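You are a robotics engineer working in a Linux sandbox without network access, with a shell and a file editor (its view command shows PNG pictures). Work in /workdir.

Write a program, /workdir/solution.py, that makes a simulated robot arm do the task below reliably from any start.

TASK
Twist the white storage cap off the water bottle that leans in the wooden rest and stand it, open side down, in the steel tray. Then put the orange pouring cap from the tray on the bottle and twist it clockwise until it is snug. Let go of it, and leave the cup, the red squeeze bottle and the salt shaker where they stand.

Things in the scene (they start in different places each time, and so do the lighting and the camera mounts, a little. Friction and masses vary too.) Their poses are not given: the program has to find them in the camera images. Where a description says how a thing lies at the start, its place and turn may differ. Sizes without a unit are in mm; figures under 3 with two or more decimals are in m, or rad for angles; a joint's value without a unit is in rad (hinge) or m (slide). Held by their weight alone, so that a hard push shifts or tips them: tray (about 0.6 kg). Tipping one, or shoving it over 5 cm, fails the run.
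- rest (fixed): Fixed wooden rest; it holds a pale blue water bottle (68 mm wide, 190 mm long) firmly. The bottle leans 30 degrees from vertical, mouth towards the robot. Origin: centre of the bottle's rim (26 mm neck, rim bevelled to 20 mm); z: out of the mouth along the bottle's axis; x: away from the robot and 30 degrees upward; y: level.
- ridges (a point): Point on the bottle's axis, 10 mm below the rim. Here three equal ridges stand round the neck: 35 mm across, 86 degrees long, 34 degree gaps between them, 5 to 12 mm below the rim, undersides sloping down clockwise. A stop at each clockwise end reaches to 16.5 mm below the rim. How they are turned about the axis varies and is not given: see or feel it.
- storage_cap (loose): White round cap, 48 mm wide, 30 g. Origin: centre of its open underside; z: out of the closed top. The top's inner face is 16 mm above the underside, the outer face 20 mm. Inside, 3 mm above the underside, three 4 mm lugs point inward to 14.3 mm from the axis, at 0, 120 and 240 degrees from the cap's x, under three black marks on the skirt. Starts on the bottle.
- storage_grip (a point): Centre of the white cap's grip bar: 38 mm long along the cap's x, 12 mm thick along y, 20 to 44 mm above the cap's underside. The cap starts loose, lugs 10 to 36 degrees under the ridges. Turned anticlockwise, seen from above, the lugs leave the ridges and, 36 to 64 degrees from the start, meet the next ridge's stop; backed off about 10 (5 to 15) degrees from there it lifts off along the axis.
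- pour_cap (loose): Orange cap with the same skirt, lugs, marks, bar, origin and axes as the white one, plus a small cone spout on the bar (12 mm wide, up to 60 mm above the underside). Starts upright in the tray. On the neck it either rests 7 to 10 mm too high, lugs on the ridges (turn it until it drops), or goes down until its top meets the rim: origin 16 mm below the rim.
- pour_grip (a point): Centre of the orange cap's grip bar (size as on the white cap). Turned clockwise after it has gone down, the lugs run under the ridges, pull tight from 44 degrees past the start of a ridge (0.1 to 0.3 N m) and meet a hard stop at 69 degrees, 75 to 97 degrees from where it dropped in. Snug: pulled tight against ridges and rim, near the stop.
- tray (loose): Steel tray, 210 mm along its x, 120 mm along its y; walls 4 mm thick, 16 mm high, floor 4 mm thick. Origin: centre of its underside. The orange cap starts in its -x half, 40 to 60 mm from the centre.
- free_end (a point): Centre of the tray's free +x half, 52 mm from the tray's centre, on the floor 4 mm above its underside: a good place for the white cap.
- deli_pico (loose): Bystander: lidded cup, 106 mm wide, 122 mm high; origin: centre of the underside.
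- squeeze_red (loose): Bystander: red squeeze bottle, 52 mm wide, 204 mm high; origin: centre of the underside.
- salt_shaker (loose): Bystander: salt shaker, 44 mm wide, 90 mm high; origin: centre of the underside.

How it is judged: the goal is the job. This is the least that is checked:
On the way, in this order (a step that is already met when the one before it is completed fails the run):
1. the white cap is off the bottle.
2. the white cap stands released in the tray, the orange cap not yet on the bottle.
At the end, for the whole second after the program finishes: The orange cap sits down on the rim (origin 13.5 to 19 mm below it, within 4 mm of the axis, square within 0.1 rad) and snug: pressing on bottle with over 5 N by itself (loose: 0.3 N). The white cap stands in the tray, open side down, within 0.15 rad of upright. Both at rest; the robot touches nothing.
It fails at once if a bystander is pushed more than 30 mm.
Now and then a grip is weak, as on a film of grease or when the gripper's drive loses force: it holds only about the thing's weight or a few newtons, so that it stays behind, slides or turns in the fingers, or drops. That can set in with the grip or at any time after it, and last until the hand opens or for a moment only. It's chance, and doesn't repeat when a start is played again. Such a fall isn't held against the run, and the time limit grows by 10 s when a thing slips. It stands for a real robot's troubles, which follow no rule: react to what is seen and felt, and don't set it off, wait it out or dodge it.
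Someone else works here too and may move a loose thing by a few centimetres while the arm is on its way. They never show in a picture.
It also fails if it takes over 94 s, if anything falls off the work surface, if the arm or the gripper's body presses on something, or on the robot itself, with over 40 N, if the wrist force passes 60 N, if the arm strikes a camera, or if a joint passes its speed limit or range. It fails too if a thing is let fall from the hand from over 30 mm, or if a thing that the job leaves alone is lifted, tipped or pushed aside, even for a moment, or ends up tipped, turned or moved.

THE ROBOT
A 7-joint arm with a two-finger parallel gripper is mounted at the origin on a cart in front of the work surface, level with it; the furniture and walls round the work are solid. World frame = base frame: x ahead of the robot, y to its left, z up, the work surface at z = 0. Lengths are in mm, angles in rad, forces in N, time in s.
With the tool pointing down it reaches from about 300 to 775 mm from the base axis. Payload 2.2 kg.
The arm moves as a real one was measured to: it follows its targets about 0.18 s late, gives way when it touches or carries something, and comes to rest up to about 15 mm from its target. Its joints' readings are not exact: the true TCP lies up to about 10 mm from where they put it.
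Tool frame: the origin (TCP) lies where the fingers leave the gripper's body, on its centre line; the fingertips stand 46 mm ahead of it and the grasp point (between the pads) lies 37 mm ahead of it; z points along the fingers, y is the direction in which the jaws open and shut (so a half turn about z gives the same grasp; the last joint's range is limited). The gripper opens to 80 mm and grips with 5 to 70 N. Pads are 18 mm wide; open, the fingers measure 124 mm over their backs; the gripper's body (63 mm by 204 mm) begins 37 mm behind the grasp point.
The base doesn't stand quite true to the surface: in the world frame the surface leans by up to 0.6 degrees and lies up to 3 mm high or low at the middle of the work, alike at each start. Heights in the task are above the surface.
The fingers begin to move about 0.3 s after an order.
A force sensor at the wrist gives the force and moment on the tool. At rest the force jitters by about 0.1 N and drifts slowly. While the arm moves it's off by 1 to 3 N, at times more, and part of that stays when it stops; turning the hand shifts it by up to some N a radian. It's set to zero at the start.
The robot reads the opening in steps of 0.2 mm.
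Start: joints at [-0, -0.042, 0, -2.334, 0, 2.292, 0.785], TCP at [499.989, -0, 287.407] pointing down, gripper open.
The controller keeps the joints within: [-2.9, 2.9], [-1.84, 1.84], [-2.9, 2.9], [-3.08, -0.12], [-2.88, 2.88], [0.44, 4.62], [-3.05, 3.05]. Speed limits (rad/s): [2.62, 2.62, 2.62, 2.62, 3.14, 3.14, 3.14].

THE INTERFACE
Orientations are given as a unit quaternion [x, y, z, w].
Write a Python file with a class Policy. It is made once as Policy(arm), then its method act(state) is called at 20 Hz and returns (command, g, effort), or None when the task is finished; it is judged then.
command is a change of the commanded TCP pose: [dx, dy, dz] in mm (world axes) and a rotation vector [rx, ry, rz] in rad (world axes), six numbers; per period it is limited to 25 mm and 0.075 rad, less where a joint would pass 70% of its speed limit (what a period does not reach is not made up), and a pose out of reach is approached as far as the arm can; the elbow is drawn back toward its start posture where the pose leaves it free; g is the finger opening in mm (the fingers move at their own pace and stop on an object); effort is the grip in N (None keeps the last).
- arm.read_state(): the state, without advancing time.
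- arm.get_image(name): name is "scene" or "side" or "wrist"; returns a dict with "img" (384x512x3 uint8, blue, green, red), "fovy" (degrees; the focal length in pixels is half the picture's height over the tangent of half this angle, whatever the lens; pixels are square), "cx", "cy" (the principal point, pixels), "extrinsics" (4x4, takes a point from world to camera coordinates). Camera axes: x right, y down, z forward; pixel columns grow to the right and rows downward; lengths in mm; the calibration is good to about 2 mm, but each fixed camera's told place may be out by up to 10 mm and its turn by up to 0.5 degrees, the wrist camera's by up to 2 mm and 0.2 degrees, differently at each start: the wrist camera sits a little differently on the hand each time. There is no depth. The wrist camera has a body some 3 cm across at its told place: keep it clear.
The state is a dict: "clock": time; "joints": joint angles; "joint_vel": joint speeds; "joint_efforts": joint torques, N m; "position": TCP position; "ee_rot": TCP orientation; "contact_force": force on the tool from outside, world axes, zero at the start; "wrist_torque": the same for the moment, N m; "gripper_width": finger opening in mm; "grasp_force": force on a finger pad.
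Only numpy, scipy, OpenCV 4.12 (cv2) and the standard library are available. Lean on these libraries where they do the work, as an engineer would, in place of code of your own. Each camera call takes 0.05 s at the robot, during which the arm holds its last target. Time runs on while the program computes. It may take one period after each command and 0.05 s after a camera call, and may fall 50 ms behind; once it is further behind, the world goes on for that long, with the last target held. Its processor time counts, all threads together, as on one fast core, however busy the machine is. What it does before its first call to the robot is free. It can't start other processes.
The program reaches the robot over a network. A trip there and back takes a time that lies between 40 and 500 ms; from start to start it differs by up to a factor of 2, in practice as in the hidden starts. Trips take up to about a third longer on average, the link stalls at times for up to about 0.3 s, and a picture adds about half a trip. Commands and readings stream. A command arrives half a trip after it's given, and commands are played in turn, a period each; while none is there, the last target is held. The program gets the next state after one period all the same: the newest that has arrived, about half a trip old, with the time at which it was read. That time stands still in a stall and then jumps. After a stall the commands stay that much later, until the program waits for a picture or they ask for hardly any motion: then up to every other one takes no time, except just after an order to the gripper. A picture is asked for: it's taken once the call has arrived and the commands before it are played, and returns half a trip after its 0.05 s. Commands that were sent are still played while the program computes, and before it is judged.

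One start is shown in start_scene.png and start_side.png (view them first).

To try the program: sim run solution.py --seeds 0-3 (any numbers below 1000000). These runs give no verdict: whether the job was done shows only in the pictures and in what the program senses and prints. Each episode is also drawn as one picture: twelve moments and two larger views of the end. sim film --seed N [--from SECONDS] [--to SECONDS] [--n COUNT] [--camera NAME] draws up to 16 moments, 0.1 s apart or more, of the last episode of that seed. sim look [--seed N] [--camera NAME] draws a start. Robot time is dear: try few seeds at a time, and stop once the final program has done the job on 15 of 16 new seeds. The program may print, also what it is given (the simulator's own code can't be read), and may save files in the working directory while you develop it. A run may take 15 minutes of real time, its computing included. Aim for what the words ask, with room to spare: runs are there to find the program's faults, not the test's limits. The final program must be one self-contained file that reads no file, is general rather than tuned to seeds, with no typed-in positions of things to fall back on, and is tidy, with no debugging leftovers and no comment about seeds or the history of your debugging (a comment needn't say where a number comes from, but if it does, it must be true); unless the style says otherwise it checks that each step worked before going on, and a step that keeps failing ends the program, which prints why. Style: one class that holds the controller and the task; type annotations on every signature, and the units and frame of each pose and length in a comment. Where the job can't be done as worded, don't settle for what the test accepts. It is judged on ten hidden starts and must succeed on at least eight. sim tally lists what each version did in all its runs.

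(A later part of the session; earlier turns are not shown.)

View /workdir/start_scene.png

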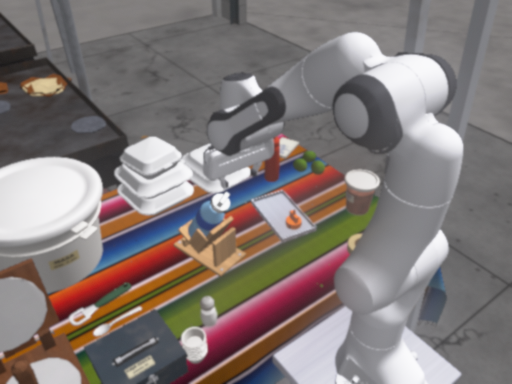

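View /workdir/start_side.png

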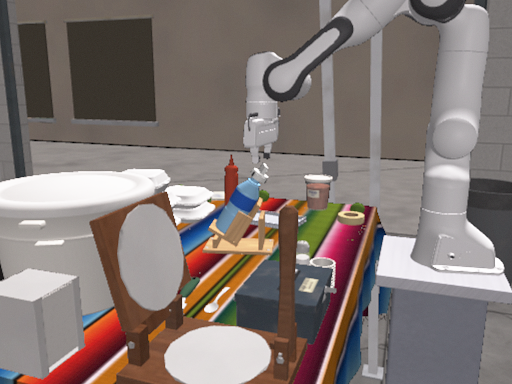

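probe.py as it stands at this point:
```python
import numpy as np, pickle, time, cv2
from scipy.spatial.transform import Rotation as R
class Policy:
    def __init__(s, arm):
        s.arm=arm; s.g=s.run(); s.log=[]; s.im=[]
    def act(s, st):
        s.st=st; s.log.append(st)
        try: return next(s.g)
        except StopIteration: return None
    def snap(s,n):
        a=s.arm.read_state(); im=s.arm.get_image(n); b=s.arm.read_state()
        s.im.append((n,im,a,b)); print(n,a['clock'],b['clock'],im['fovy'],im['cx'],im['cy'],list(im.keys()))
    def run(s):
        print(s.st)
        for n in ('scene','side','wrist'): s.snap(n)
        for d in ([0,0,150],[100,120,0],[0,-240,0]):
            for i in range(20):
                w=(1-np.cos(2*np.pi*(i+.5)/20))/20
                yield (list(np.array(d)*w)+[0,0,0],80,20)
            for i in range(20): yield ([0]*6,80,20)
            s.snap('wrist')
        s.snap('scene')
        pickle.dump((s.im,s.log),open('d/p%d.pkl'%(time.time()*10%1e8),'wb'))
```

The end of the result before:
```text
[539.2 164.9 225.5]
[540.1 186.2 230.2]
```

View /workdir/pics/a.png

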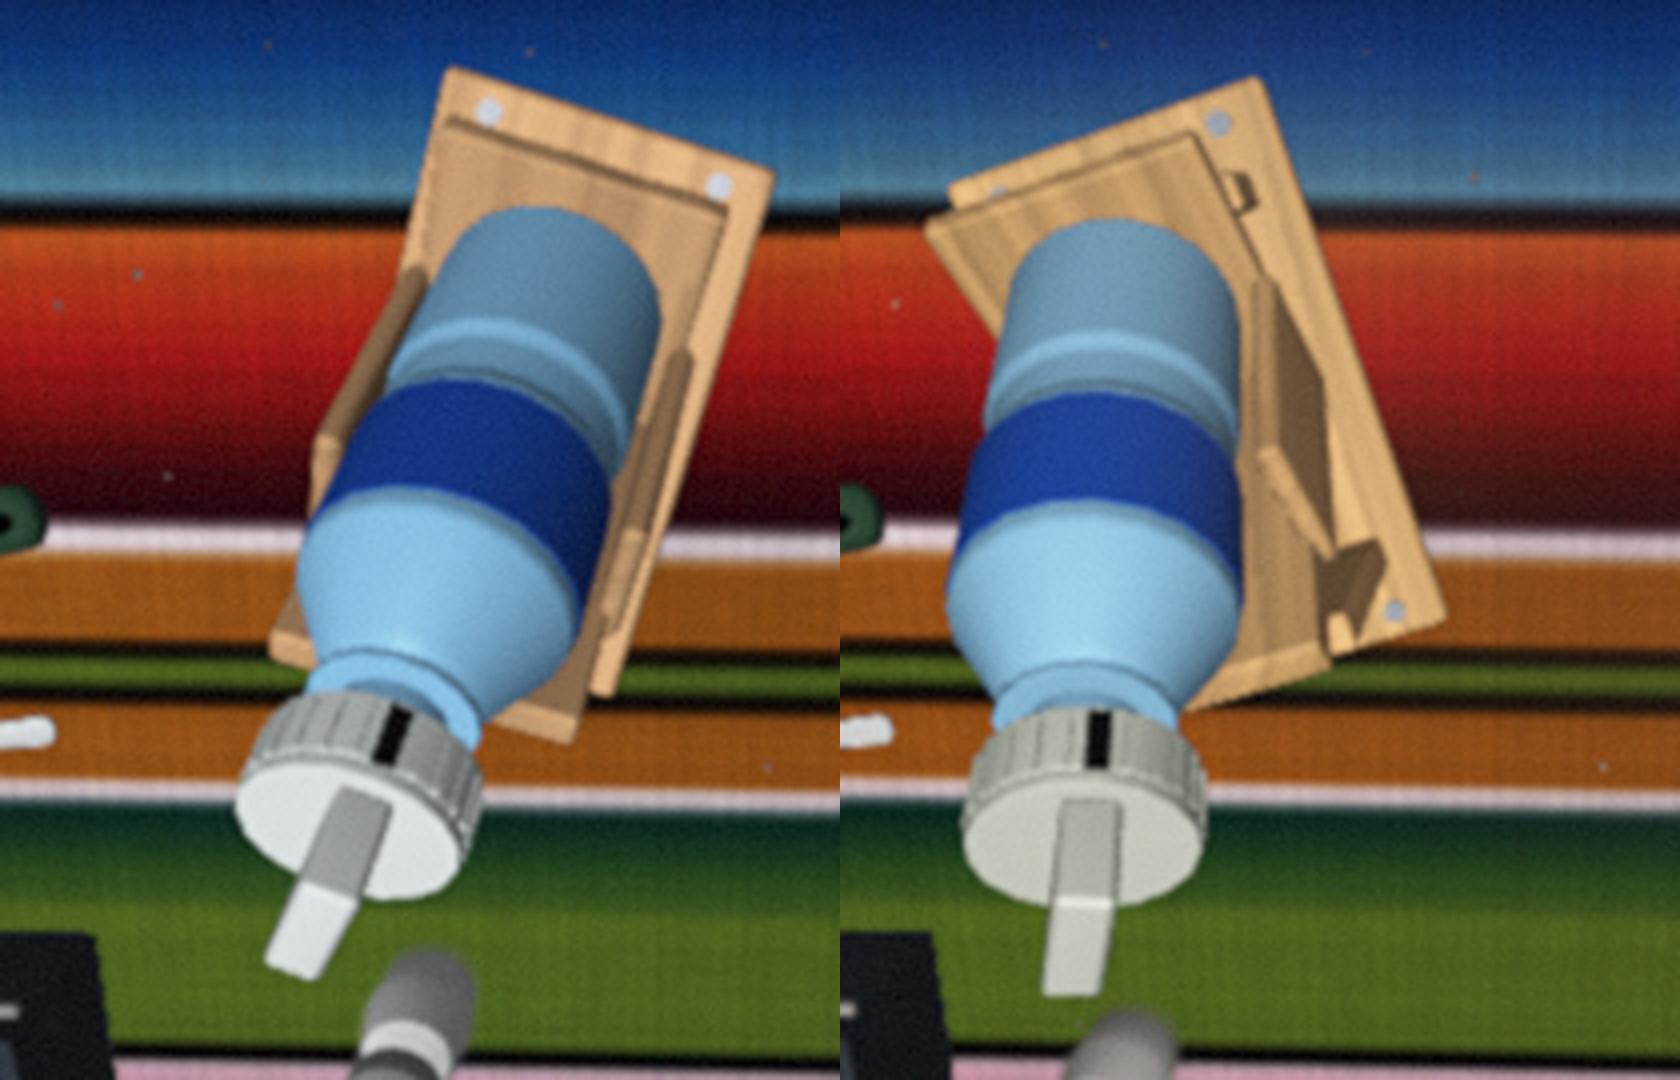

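```bash
cd /workdir; cat > probe.py <<'E'
import numpy as np, pickle, time, cv2
from scipy.spatial.transform import Rotation as R
DOWN=R.from_euler('x',np.pi)
class Policy:
    def __init__(s, arm):
        s.arm=arm; s.g=s.run(); s.log=[]; s.im=[]; s.w=80
    def act(s, st):
        s.st=st
        try: c=next(s.g)
        except StopIteration: return None
        s.log.append((st,s.p.copy(),s.r.as_quat())); return c
    def snap(s,n='wrist'):
        im=s.arm.get_image(n); b=s.arm.read_state()
        s.im.append((n,im,b,b))
    def to(s,p,r):
        d=np.r_[p-s.p,(r*s.r.inv()).as_rotvec()]; s.p=p.copy(); s.r=r
        return (list(d),s.w,40)
    def move(s,p,r,T):
        p0,r0=s.p,s.r; rv=(r*r0.inv()).as_rotvec(); n=int(T*20)
        for i in range(1,n+1):
            u=i/n; u=u-np.sin(2*np.pi*u)/2/np.pi
            yield s.to(p0+(p-p0)*u,R.from_rotvec(rv*u)*r0)
    def hold(s,n):
        for i in range(n): yield s.to(s.p,s.r)
    def go(s,p,r,T,k=2):
        p=np.array(p,float)
        yield from s.move(p,r,T)
        for i in range(k+1):
            yield from s.hold(12)
            e=p-s.st['position']; er=r*R.from_quat(s.st['ee_rot']).inv()
            print(i,e.round(2),np.degrees(er.as_rotvec()).round(2),s.st['contact_force'].round(1),s.st['wrist_torque'].round(2),s.st['joints'].round(2))
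            if i<k: yield from s.move(s.p+e,er*s.r,.15)
    def run(s):
        s.p=s.st['position'].copy(); s.r=R.from_quat(s.st['ee_rot'])
        yield from s.go([590,130,440],DOWN,1.5,0); s.snap()
        B=R.from_euler('z',-18,degrees=True)*R.from_euler('y',-30,degrees=True)
        c=np.array([539,165,225.])
        for th,h in ((0,170),(0,110),(80,110),(160,110)):
            yield from s.go(c+B.apply([0,0,h]),B*R.from_euler('z',th,degrees=True)*DOWN,2); s.snap()
        yield from s.go([500,0,380],R.from_euler('z',60,degrees=True)*DOWN,2.5,0); s.snap()
        yield from s.go([490,-160,260],DOWN,2,1); s.snap()
        yield from s.go([490,-160,140],R.from_euler('z',-25,degrees=True)*DOWN,2); s.snap()
        s.w=12; yield from s.hold(30); s.snap()
        pickle.dump((s.im,s.log),open('d/q.pkl','wb'))
E
sim run probe.py --seeds 0; python3 - <<'E'
import pickle,numpy as np,cv2
ims,log=pickle.load(open('d/q.pkl','rb'))
I=[i[1]['img'] for i in ims]
cv2.imwrite('pics/a.png',np.vstack([np.hstack(I[i:i+3]) for i in (0,3,6)]))
E
```

View /workdir/pics/a.png

```text
seed 0: ran (34.27 s)
  peaks (forces smoothed over 0.04 s; joint_speed as a share of its limit): {'wrist_N': 1.43, 'joint_speed': 0.44}
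  printed:
    0 [3.79 1.05 5.26] [-0.65  0.4  -1.09] [ 0.1 -0.1 -0.3] [-0.02  0.    0.01] [ 0.14  0.12  0.08 -1.74 -0.    1.87  0.98]
    0 [-3.51 -2.62  4.57] [ 0.34 -1.76 -0.61] [ 0.6 -0.2  0.2] [ 0.24  0.66 -0.01] [ 0.22 -0.25  0.21 -2.45 -0.49  2.51  1.87]
    1 [ 0.09 -0.41 -0.43] [0.09 0.01 0.01] [ 0.7 -0.1  0.3] [ 0.25  0.69 -0.01] [ 0.22 -0.28  0.21 -2.46 -0.52  2.52  1.91]
    2 [ 0.37 -0.43  0.19] [0.06 0.02 0.01] [ 0.6 -0.2  0.1] [ 0.25  0.69 -0.01] [ 0.22 -0.28  0.21 -2.47 -0.52  2.53  1.91]
    0 [7.37 3.63 1.9 ] [ 0.75 -1.08 -0.4 ] [ 0.6 -0.2  0.2] [ 0.26  0.67 -0.01] [ 0.18 -0.14  0.19 -2.46 -0.65  2.63  1.98]
    1 [-0.21  0.36  0.23] [ 0.02 -0.01  0.02] [ 0.4 -0.2  0.1] [ 0.25  0.7  -0.01] [ 0.19 -0.12  0.17 -2.44 -0.67  2.65  2.01]
    2 [-0.07 -0.22 -0.01] [-0.06  0.02 -0.03] [ 0.4 -0.5  0.2] [ 0.23  0.69 -0.01] [ 0.21 -0.12  0.16 -2.44 -0.67  2.65  2.01]
    0 [ 0.21 -1.03  0.1 ] [-1.    0.21  0.9 ] [-1.5 -0.7 -0.9] [ 0.18  0.8  -0.01] [ 0.3  -0.12  0.07 -2.44 -0.68  2.65  0.65]
    1 [ 0.33 -0.75  0.36] [-0.35 -0.04 -0.08] [-1.6 -0.7 -0.6] [ 0.18  0.8  -0.01] [ 0.3  -0.12  0.07 -2.44 -0.68  2.64  0.63]
    2 [ 0.56 -0.05  0.79] [-0.14 -0.16 -0.02] [-1.6 -0.7 -0.9] [ 0.19  0.8  -0.  ] [ 0.3  -0.12  0.07 -2.44 -0.69  2.64  0.63]
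    0 [ 0.77 -0.61  0.76] [-0.91 -0.05  0.98] [-1.8 -3.3 -0.5] [ 0.07  0.78 -0.05] [ 0.33 -0.12  0.04 -2.44 -0.69  2.64 -0.75]
    1 [ 0.89 -0.94  0.76] [-0.38 -0.21 -0.01] [-1.6 -3.4 -0.6] [ 0.07  0.77 -0.05] [ 0.33 -0.12  0.04 -2.44 -0.69  2.64 -0.77]
    2 [ 0.73 -0.53  0.77] [-0.13 -0.12 -0.16] [-1.7 -3.1 -0.4] [ 0.08  0.77 -0.05] [ 0.32 -0.12  0.05 -2.44 -0.69  2.64 -0.77]
    0 [4.99 0.46 4.24] [ 0.38  0.69 -1.4 ] [-1.7 -0.5  0. ] [-0.04  0.1   0.01] [ 0.09 -0.17 -0.08 -2.24 -0.02  2.08 -0.27]
    0 [ 3.39 -0.48  0.56] [ 0.3  -0.84 -1.48] [ 0.1  0.3 -0. ] [ 0.   -0.01  0.  ] [-0.18  0.04 -0.14 -2.31 -0.01  2.34  0.45]
    1 [ 1.08 -0.26 -0.48] [ 0.03  0.03 -0.07] [-0.1  0.1  0.2] [-0.    0.01 -0.  ] [-0.2   0.04 -0.11 -2.31  0.01  2.35  0.46]
    0 [ 2.3  -0.43 -0.67] [ 0.34 -0.89 -1.44] [ 0.5 -0.5 -0.1] [ 0.   -0.06 -0.01] [-0.24  0.29 -0.07 -2.35  0.02  2.63  0.87]
    1 [ 0.19  0.3  -0.74] [ 0.1  -0.02 -0.12] [0.7 0.2 0. ] [-0.01 -0.03 -0.  ] [-0.26  0.3  -0.06 -2.35  0.03  2.64  0.88]
    2 [ 0.03 -0.27  0.03] [-0.09  0.05  0.13] [ 0.6 -0.2  0.2] [-0.01 -0.03 -0.01] [-0.27  0.3  -0.04 -2.35  0.03  2.64  0.89]
seed 0 drawn, picture: /workdir/pics/film_3_0.png
1 run
```

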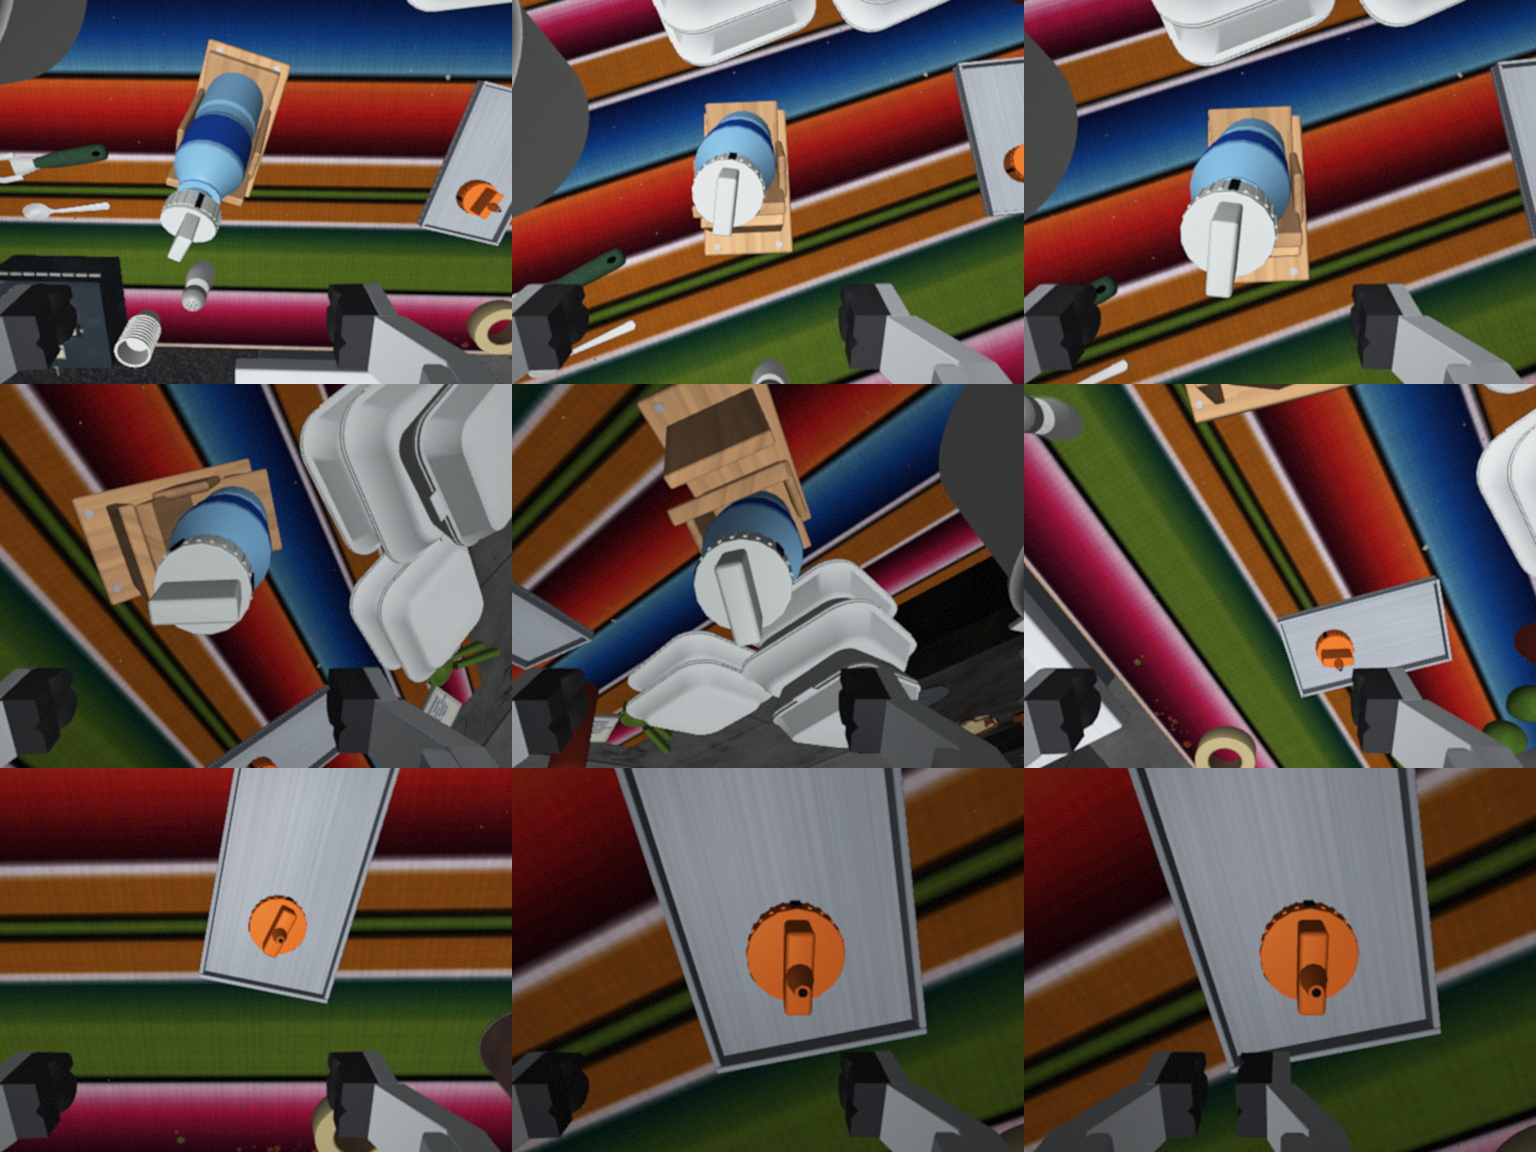

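```bash
cd /workdir; python3 - <<'E'
import pickle,numpy as np,cv2
ims,log=pickle.load(open('d/q.pkl','rb'))
I=[i[1]['img'] for i in ims]
def c(i,u,v): return cv2.resize(I[i][v-80:v+80,u-80:u+80],None,fx=4,fy=4,interpolation=cv2.INTER_CUBIC)
cv2.imwrite('pics/a.png',np.vstack([np.hstack([c(2,210,215),c(3,210,190),c(4,235,185)]),np.hstack([c(7,284,190),c(6,278,160),c(8,200,304)])]))
E
```

View /workdir/pics/a.png

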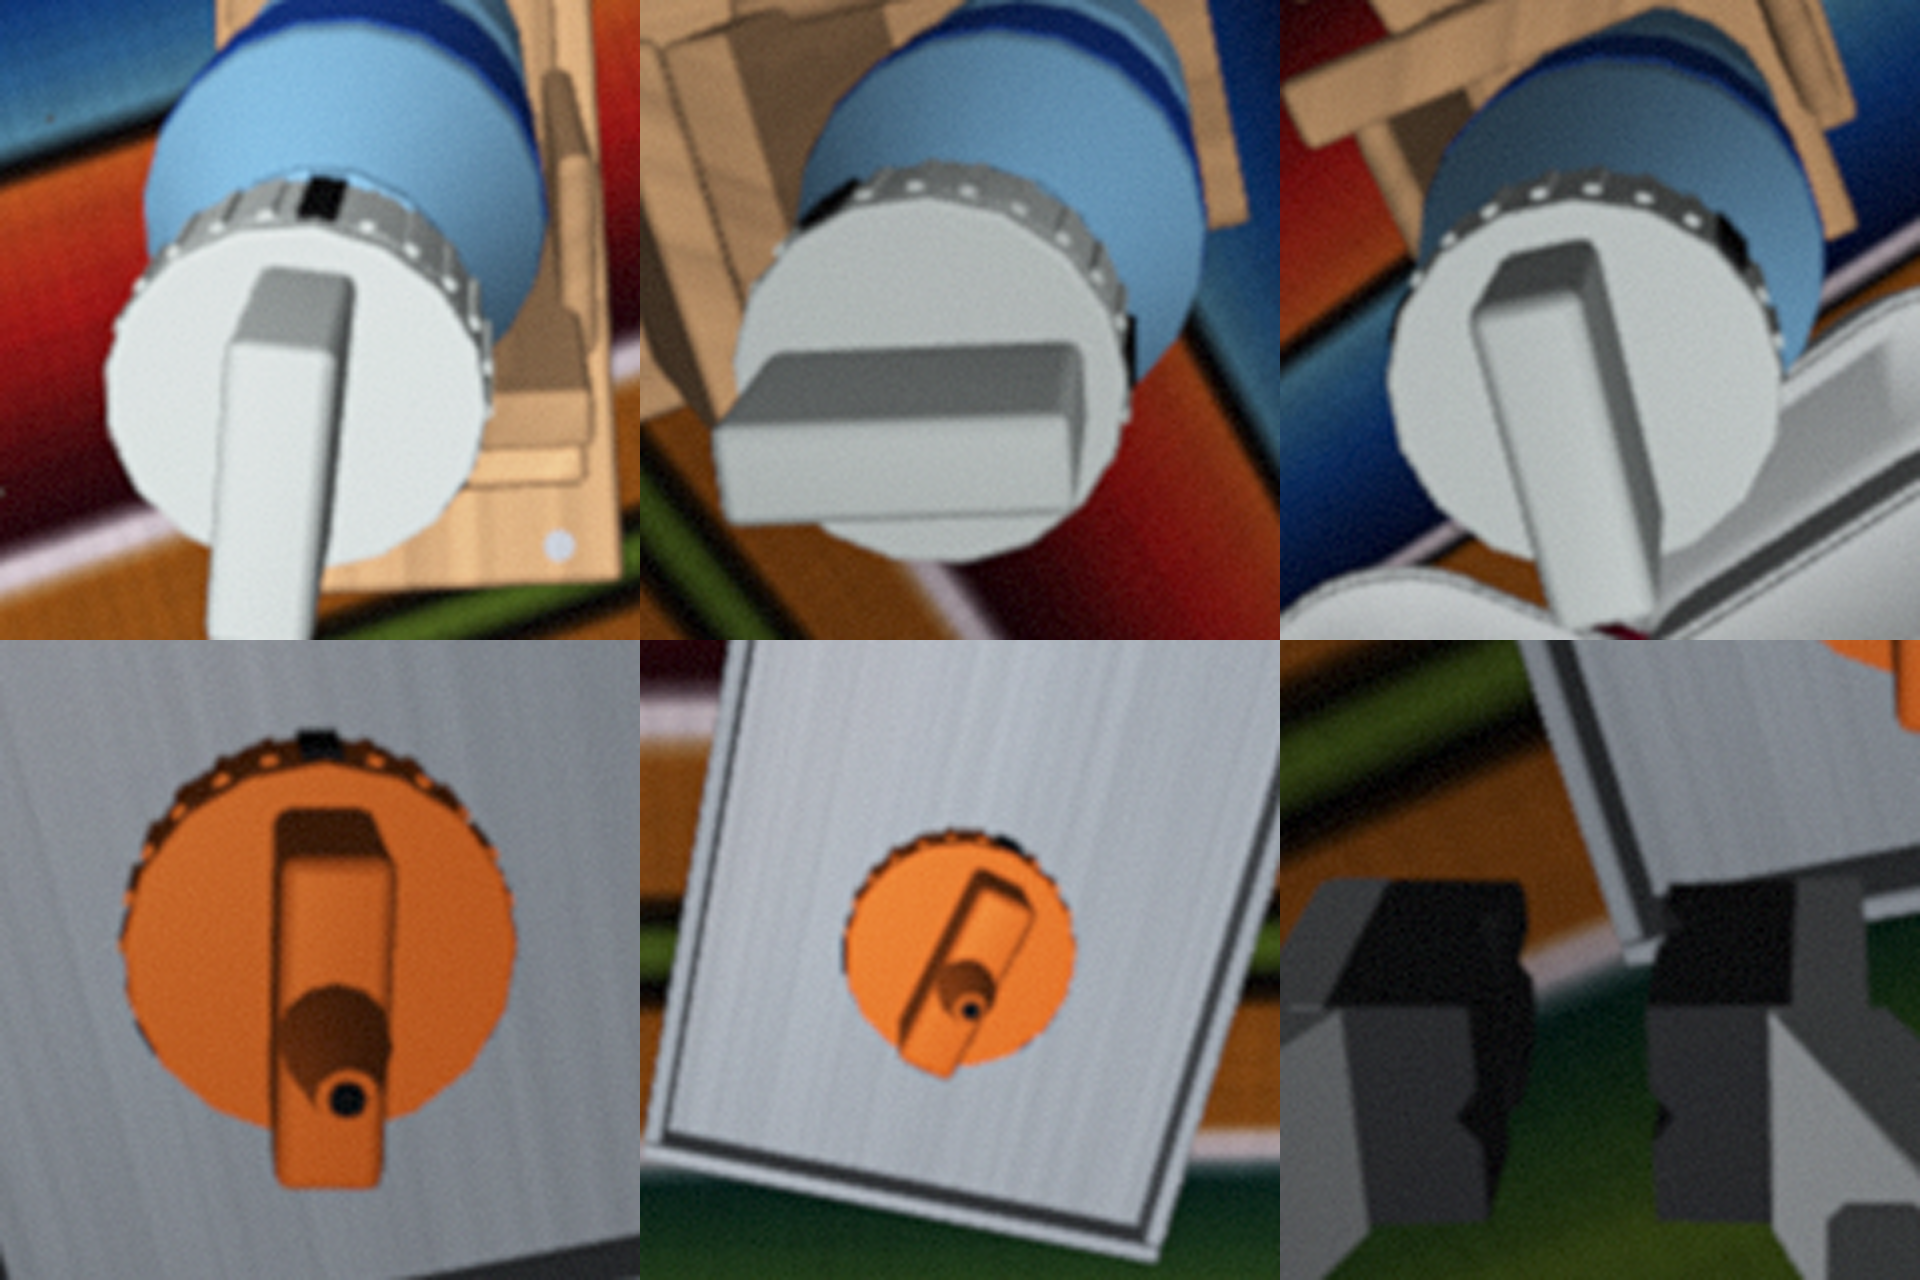

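```bash
cd /workdir; cat > p1.py <<'E'
"""Swap the white storage cap on the leaning bottle for the orange pouring cap.

Units: mm, rad, N, N m, s. A pose is a 4x4 matrix that takes points from the thing's own
frame to the world (base) frame, unless its comment names another frame. A view is a dict
holding one wrist picture with the camera and hand poses it was taken from.
"""
from __future__ import annotations

from collections import deque
from typing import Any, Callable, Generator, Optional

import cv2
import numpy as np
from scipy.optimize import least_squares
from scipy.spatial.transform import Rotation

Array = np.ndarray
View = dict[str, Any]
Command = tuple[list[float], float, float]
Steps = Generator[Command, None, Any]
Outline = Callable[[Array], tuple[Array, Array]]

DEG = np.pi / 180

# Cap, mm in the cap's frame.
CAP_RADIUS = 24.0
CAP_TOP = 20.0
BAR = np.array([[-19.0, -6.0, 20.0], [19.0, 6.0, 44.0]])  # lowest and highest corner
SPOUT = np.array([[-6.0, -6.0, 44.0], [6.0, 6.0, 60.0]])  # lowest and highest corner

# Bottle, mm along its axis from the origin of a seated cap.
LEAN = 30 * DEG
BOTTLE_RADIUS = 34.0
LABEL_TOP, LABEL_BOTTOM, BOTTLE_FOOT = -50.0, -95.0, -174.0

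# Tray, mm in the tray's frame.
TRAY_HALF = np.array([105.0, 60.0])
TRAY_RIM, TRAY_FLOOR = 16.0, 4.0
FREE_END = 52.0


def pose(xyz: Any = (0, 0, 0), rotvec: Any = (0, 0, 0)) -> Array:
    """Pose from a position (mm) and a rotation vector (rad), both in the parent frame."""
    out = np.eye(4)
    out[:3, :3] = Rotation.from_rotvec(rotvec).as_matrix()
    out[:3, 3] = xyz
    return out


def spin(angle: float, rise: float = 0.0) -> Array:
    """A turn (rad) about, and a shift (mm) along, a frame's own z."""
    return pose((0, 0, rise), (0, 0, angle))


def apply(frame: Array, points: Array) -> Array:
    """Points (mm) taken from a frame into its parent."""
    return points @ frame[:3, :3].T + frame[:3, 3]


def bottle_pose(xyz: Any, heading: float) -> Array:
    """Frame at xyz (mm, world) with z out of a bottle whose foot points along heading (rad)."""
    return pose(xyz, (0, 0, heading)) @ pose(rotvec=(0, -LEAN, 0))


def project(view: View, points: Array) -> Array:
    """Pixels (column, row) of world points (mm)."""
    cam = apply(view["extrinsics"], points)
    return view["focal"] * cam[..., :2] / np.maximum(cam[..., 2:], 1.0) + view["centre"]


def unproject(view: View, pixels: Array, height: float) -> Array:
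    """World points (mm) at which the pixels' rays reach a height (mm, world z)."""
    rays = np.c_[(pixels - view["centre"]) / view["focal"], np.ones(len(pixels))]
    rays = rays @ view["extrinsics"][:3, :3]
    return view["eye"] + rays * ((height - view["eye"][2]) / rays[:, 2:])


def sample(image: Array, pixels: Array) -> Array:
    """Interpolated values of an image at an (n, m, 2) array of pixels."""
    return cv2.remap(image, pixels.astype(np.float32), None, cv2.INTER_LINEAR, borderMode=cv2.BORDER_REPLICATE)


def hidden(eye: Array, points: Array, box: Array) -> Array:
    """Which points a box (two corners) hides from the eye; all in mm in the box's frame."""
    ray = points - eye
    ray = np.where(np.abs(ray) < 1e-9, 1e-9, ray)
    a, b = (box[0] - eye) / ray, (box[1] - eye) / ray
    enter, leave = np.minimum(a, b).max(-1), np.maximum(a, b).min(-1)
    return (enter < leave) & (enter < 1) & (leave > 0)


def circle(radius: float, height: float, count: int) -> tuple[Array, Array]:
    """Points (mm) and tangents of a circle about z."""
    a = np.arange(count) * 2 * np.pi / count
    return (np.c_[radius * np.cos(a), radius * np.sin(a), np.full(count, height)],
            np.c_[-np.sin(a), np.cos(a), np.zeros(count)])


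def segment(start: Any, end: Any, step: float) -> tuple[Array, Array]:
    """Points about step (mm) apart on a line, leaving out its ends, and their tangents."""
    span = np.subtract(end, start)
    length = np.linalg.norm(span)
    share = np.linspace(0, 1, int(length / step) + 2)[1:-1, None]
    return start + share * span, np.tile(span / length, (len(share), 1))


def near_arc(eye: Array, radius: float, height: float, count: int) -> tuple[Array, Array]:
    """The part of a circle round a cylinder that faces the eye (mm, cylinder's frame)."""
    points, tangents = circle(radius, height, count)
    facing = points[:, :2] @ eye[:2] > 1.1 * radius ** 2
    return points[facing], tangents[facing]


def join(parts: list[tuple[Array, Array]]) -> tuple[Array, Array]:
    """One outline from several."""
    return np.vstack([p for p, _ in parts]), np.vstack([t for _, t in parts])


def cap_outline(eye: Array) -> tuple[Array, Array]:
    """Edge points (mm) and tangents of a cap that show from the eye, all in the cap's frame."""
    parts = [circle(CAP_RADIUS - 0.1, CAP_TOP, 60), near_arc(eye, CAP_RADIUS + 0.4, 0.0, 40)]
    corners = np.array([[1, 1], [-1, 1], [-1, -1], [1, -1]]) * (BAR[1, :2] - 0.3)
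    low, high = BAR[0, 2], BAR[1, 2] - 0.3
    facing = [(eye[:2] - a) @ [b[1] - a[1], a[0] - b[0]] > 0 for a, b in zip(corners, np.roll(corners, -1, 0))]
    for i in range(4):
        a, b = corners[i], corners[(i + 1) % 4]
        parts.append(segment([*a, high], [*b, high], 2.5))
        if facing[i]:
            parts.append(segment([*a, low], [*b, low], 2.5))
        if facing[i] != facing[i - 1]:
            parts.append(segment([*a, low], [*a, high], 4.0))
    points, tangents = join(parts)
    shown = ~hidden(eye, points, BAR + [[0.7], [-0.7]])
    return points[shown], tangents[shown]


def bottle_outline(eye: Array) -> tuple[Array, Array]:
    """Edge points (mm) and tangents of the bottle's body, in the frame of a seated cap."""
    parts = [near_arc(eye, BOTTLE_RADIUS, h, 60) for h in (LABEL_TOP, LABEL_BOTTOM, BOTTLE_FOOT)]
    half = np.arccos(min(1.0, BOTTLE_RADIUS / np.hypot(*eye[:2])))
    for a in np.arctan2(eye[1], eye[0]) + np.array([-half, half]):
        side = BOTTLE_RADIUS * np.array([np.cos(a), np.sin(a)])
        parts.append(segment([*side, LABEL_TOP], [*side, LABEL_BOTTOM], 4.0))
    return join(parts)


def capped_bottle_outline(eye: Array) -> tuple[Array, Array]:
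    """Edges of the bottle with a cap seated on it (mm, cap's frame)."""
    return join([cap_outline(eye), bottle_outline(eye)])


def image_edges(view: View, frame: Array, outline: Outline) -> tuple[Array, Array, Array]:
    """A thing's edges as the view should show them: points (mm, own frame), pixels, normals."""
    points, tangents = outline(apply(np.linalg.inv(frame), view["eye"]))
    world = apply(frame, points)
    pixels = project(view, world)
    along = project(view, apply(frame, points + tangents)) - pixels
    normals = along[:, ::-1] * [1, -1] / (np.linalg.norm(along, axis=1, keepdims=True) + 1e-9)
    shown = in_sight(view, world)
    return points[shown], pixels[shown], normals[shown]


def in_sight(view: View, points: Array) -> Array:
    """Which world points (mm) lie inside the picture and not behind a finger."""
    pixels = project(view, points)
    shown = np.all((pixels > 3) & (pixels < np.array(view["img"].shape[1::-1]) - 4), axis=-1)
    to_tool = np.linalg.inv(view["hand"])
    eye, local = apply(to_tool, view["eye"]), apply(to_tool, points)
    for side in (1, -1):
        for thickness, tip in ((18.0, 48.0), (28.0, 26.0)):
            finger = np.array([[-13.0, view["width"] / 2 - 2, -20.0], [13.0, view["width"] / 2 + thickness, tip]])
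            shown &= ~hidden(eye * [1, side, 1], local * [1, side, 1], finger)
    return shown


def edge_strength(view: View, pixels: Array, normals: Array) -> Array:
    """Colour step (grey levels per pixel) across edges; pixels is (n, m, 2), normals (n, 2)."""
    half = 0.75 * normals[:, None]
    step = sample(view["smooth"], pixels + half) - sample(view["smooth"], pixels - half)
    return np.sqrt(np.einsum("ijk,ijk->ij", step, step) / 3) / 1.5


def search(view: View, guesses: list[Array], outline: Outline, reach: float) -> Array:
    """The guess, shifted across the view by up to reach (mm), that lies best on edges."""
    scale = view["focal"] / apply(view["extrinsics"], guesses[0][:3, 3])[2]  # pixels per mm
    ticks = np.arange(-np.ceil(reach * scale / 1.5), np.ceil(reach * scale / 1.5) + 1) * 1.5
    shifts = np.stack(np.meshgrid(ticks, ticks), -1).reshape(-1, 2)
    best, found = -1.0, guesses[0]
    for guess in guesses:
        _, pixels, normals = image_edges(view, guess, outline)
        if len(pixels) < 20:
            continue
        strength = edge_strength(view, pixels[:, None] + shifts, normals)
        score = (strength / (strength + 8)).mean(0)
        if score.max() > best:
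            best = score.max()
            found = pose(shifts[score.argmax()] / scale @ view["extrinsics"][:2, :3]) @ guess
    return found


def refine(view: View, guess: Array, outline: Outline, spread: Any,
           reaches: tuple[float, ...] = (5, 4, 3, 2)) -> tuple[Array, float]:
    """Fit a thing's outline to the picture's edges; returns its pose and the share that fits.

    spread says how far the guess may be out: three shifts (mm) and three turns (rad), in the
    thing's frame. reaches says how far (pixels) each round looks for an edge.
    """
    change, share = np.zeros(6), 0.0
    for reach in reaches:
        points, pixels, normals = image_edges(view, guess @ pose(change[:3], change[3:]), outline)
        if len(points) < 20:
            return guess, 0.0
        ticks = np.arange(-reach, reach + 0.1, 0.25)
        strength = edge_strength(view, pixels[:, None] + ticks[:, None] * normals[:, None], normals)
        peaks = (strength >= np.roll(strength, 1, 1)) & (strength >= np.roll(strength, -1, 1))
        peaks[:, [0, -1]] = False
        pick = (peaks * np.sqrt(strength) * np.exp(-0.5 * (ticks / reach) ** 2)).argmax(1)
        contrast = (peaks * strength)[np.arange(len(pick)), pick]
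        weight = contrast / (contrast + 6)
        targets = pixels + ticks[pick, None] * normals

        def misfit(x: Array) -> Array:
            seen = project(view, apply(guess @ pose(x[:3], x[3:]), points))
            return np.einsum("ij,ij->i", seen - targets, normals)

        for _ in range(2):
            robust = weight / np.sqrt(1 + (misfit(change) / (0.3 * reach)) ** 2)
            change = least_squares(lambda x: np.r_[robust * misfit(x), x / spread], change,
                                   method="lm", x_scale=[1, 1, 1, 0.02, 0.02, 0.02], ftol=1e-3).x
        share = float(np.mean((np.abs(misfit(change)) < 1.0) & (contrast > 4)))
    return guess @ pose(change[:3], change[3:]), share


def colour_masks(view: View) -> dict[str, Array]:
    """Masks (0 or 1) of the colours that the things are told apart by."""
    hue, sat, val = cv2.split(cv2.cvtColor(cv2.blur(view["img"], (3, 3)), cv2.COLOR_BGR2HSV))
    masks = {"grey": (sat < 60) & (val > 65),
             "pale": (hue > 88) & (hue < 112) & (sat > 45) & (sat < 150) & (val > 70),
             "navy": (hue > 105) & (hue < 125) & (sat > 150) & (val > 35),
             "orange": (hue > 4) & (hue < 28) & (sat > 140) & (val > 40)}
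    return {name: mask.astype(np.float32) for name, mask in masks.items()}


def find_bottle(view: View) -> Optional[Array]:
    """Pose of the white cap on the bottle, from a view looking down on it, or None."""
    masks = colour_masks(view)
    masks["not grey"] = 1 - masks["grey"]
    masks["not blue"] = 1 - np.maximum(masks["pale"], masks["navy"])
    arc = np.array([[np.cos(a), np.sin(a), 0] for a in np.linspace(-1, 1, 5)])

    def band(radius: float, *heights: float) -> Array:
        return np.vstack([radius * arc + [0, 0, h - CAP_TOP] for h in heights])

    beside = np.array([[0, y, h - CAP_TOP] for y in (-41, 41) for h in (-50, -70, -90)])
    around = np.array([[0, y, h] for y in (-30, 30) for h in (-14, -4)])
    patches = [("grey", circle(19, 0, 8)[0]), ("not grey", around), ("pale", band(28, -36)),
               ("navy", band(34, LABEL_TOP - 7, LABEL_BOTTOM + 7)), ("pale", band(34, -110, -155)),
               ("not blue", beside)]
    near_bottle = cv2.dilate(cv2.erode(masks["pale"], np.ones((7, 7))), np.ones((121, 121)))
    pixels = np.argwhere((cv2.erode(masks["grey"], np.ones((9, 9))) * near_bottle)[::4, ::4])[:, ::-1] * 4.0
    if not len(pixels):
        return None
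    best, guess = 0.0, np.eye(4)
    for height in np.arange(180.0, 270.0, 15.0):  # mm, world z of the cap's top face
        tops = unproject(view, pixels, height)
        for heading in np.arange(-48, 49, 6) * DEG:
            frame = bottle_pose((0, 0, 0), heading)
            score = np.ones(len(tops))
            for name, patch in patches:
                live = score > best
                if live.any():
                    score[live] *= 0.1 + 0.9 * sample(masks[name], project(view, tops[live, None] + apply(frame, patch))).mean(1)
            if score.max() > best:
                best, guess = score.max(), bottle_pose(tops[score.argmax()], heading) @ spin(0, -CAP_TOP)
    if best < 0.25:
        return None
    spread = (20, 20, 20, 0.2, 0.004, 0.3)
    guess, _ = refine(view, guess, lambda eye: join([circle(CAP_RADIUS, CAP_TOP, 40), bottle_outline(eye)]),
                      spread, (9, 7, 5, 3))
    guess = search(view, [guess @ spin(a) for a in np.arange(0, 180, 5) * DEG], cap_outline, 1.0)
    found, share = refine(view, guess, capped_bottle_outline, (20, 20, 20, 0.01, 0.01, 0.2))
    print(best, share)
    return found if share > 0.5 else None


def find_tray(view: View, covered: Optional[Array] = None) -> Optional[Array]:
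    """Pose of the tray, up to a half turn, or None; covered marks pixels to leave out."""
    cell = 3.0  # mm per cell of a map of the plane of the tray's rim
    middle = unproject(view, view["centre"][None], TRAY_RIM)[0]
    ticks = np.arange(-110, 111) * cell
    grid = middle + np.stack(np.meshgrid(ticks, ticks, [0.0]), -1)[:, :, 0]
    pixels = project(view, grid)
    known = in_sight(view, grid).astype(np.float32)
    if covered is not None:
        known *= 1 - sample(covered, pixels)
    grey = cv2.morphologyEx(sample(colour_masks(view)["grey"], pixels), cv2.MORPH_CLOSE, np.ones((3, 3)))
    votes = (2 * grey - 1) * known
    local = np.stack(np.meshgrid(ticks[60:-60], ticks[60:-60]), -1)
    best, found = 0.0, None
    for heading in np.arange(-90, 90, 3) * DEG:
        outside = (np.abs(local @ spin(heading)[:2, :2]) - TRAY_HALF).max(-1)
        inner, ring = outside < 0, (outside >= 0) & (outside < 15)
        kernel = (inner / inner.sum() - ring / ring.sum()).astype(np.float32) / 2
        _, score, _, (col, row) = cv2.minMaxLoc(cv2.filter2D(votes, -1, kernel, borderType=cv2.BORDER_CONSTANT))
        if score > best:
            best, found = score, pose((*grid[row, col, :2], 0), (0, 0, heading))
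    print(best)
    return found if best > 0.45 else None
E
cat > tv.py <<'E'
import pickle,glob,time,sys
from p1 import *
np.set_printoptions(precision=2,suppress=True,linewidth=150)
def mk(im,st):
    H=pose(st['position'],Rotation.from_quat(st['ee_rot']).as_rotvec())
    return dict(img=im['img'],smooth=cv2.GaussianBlur(im['img'].astype(np.float32),(0,0),.6),extrinsics=im['extrinsics'],focal=192/np.tan(im['fovy']*DEG/2),centre=np.array([im['cx'],im['cy']]),eye=np.linalg.inv(im['extrinsics'])[:3,3],hand=H,width=st['gripper_width'])
def draw(v,T,o,half=100,z=3,c=None):
    _,px,_=image_edges(v,T,o)
    I=cv2.resize(v['img'],None,fx=z,fy=z,interpolation=cv2.INTER_CUBIC)
    for p in px: cv2.circle(I,tuple(np.round((p+.5)*z-.5).astype(int)),1,(255,0,255),-1)
    c=np.clip(px.mean(0) if len(px) else [256,192],half,[512-half,384-half]).astype(int)
    return I[(c[1]-half)*z:(c[1]+half)*z,(c[0]-half)*z:(c[0]+half)*z]
def tile(L,n,f='pics/a.png'):
    L=L+[L[0]*0]*(-len(L)%n); cv2.imwrite(f,np.vstack([np.hstack(L[i:i+n]) for i in range(0,len(L),n)]))
def show(T): return '%s zyz %s'%(T[:3,3],Rotation.from_matrix(T[:3,:3]).as_euler('ZYZ',degrees=True))
def tray_o(eye):
    c=np.array([[1,1],[-1,1],[-1,-1],[1,-1]])*TRAY_HALF
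    return join([segment([*c[i-1],16],[*c[i],16],5) for i in range(4)])
if __name__=='__main__':
    V=[mk(i[1],i[3]) for i in pickle.load(open('d/q.pkl','rb'))[0]]
    P=[[mk(i[1],i[3]) for i in pickle.load(open(f,'rb'))[0]] for f in sorted(glob.glob('d/p*.pkl'))]
    L=[]
    for v in (P[0][4],P[1][4],V[0]):
        t=time.time();T=find_bottle(v);print(time.time()-t,T is not None and show(T))
        if T is not None: L.append(draw(v,T,capped_bottle_outline,125,3))
    for v in (P[0][5],P[1][5],V[6]):
        t=time.time();T=find_tray(v);print(time.time()-t,show(T)); L.append(draw(v,T,tray_o,125,3))
    tile(L,3)
E
python3 tv.py
```

View /workdir/pics/a.png

```text
1.0 0.8189300411522634
0.08971071243286133 [545.95 165.22 204.81] zyz [163.39  30.12  -9.08]
0.49497263380080164 0.7583333333333333
0.10778594017028809 [540.73 193.77 201.89] zyz [-161.52   30.57  -32.6 ]
1.0 0.7949790794979079
0.08577156066894531 [546.29 165.51 205.2 ] zyz [163.48  30.11  -9.28]
0.7395461201667786
0.2345881462097168 [ 530.95 -213.34    0.  ] zyz [-12.   0.   0.]
0.7544490694999695
0.24904251098632812 [530.97 -93.29   0.  ] zyz [-3.  0.  0.]
0.6211041212081909
0.22687125205993652 [ 526.68 -208.52    0.  ] zyz [-12.   0.   0.]
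<sys>:0: UserWarning: Gimbal lock detected. Setting third angle to zero since it is not possible to uniquely determine all angles.
```

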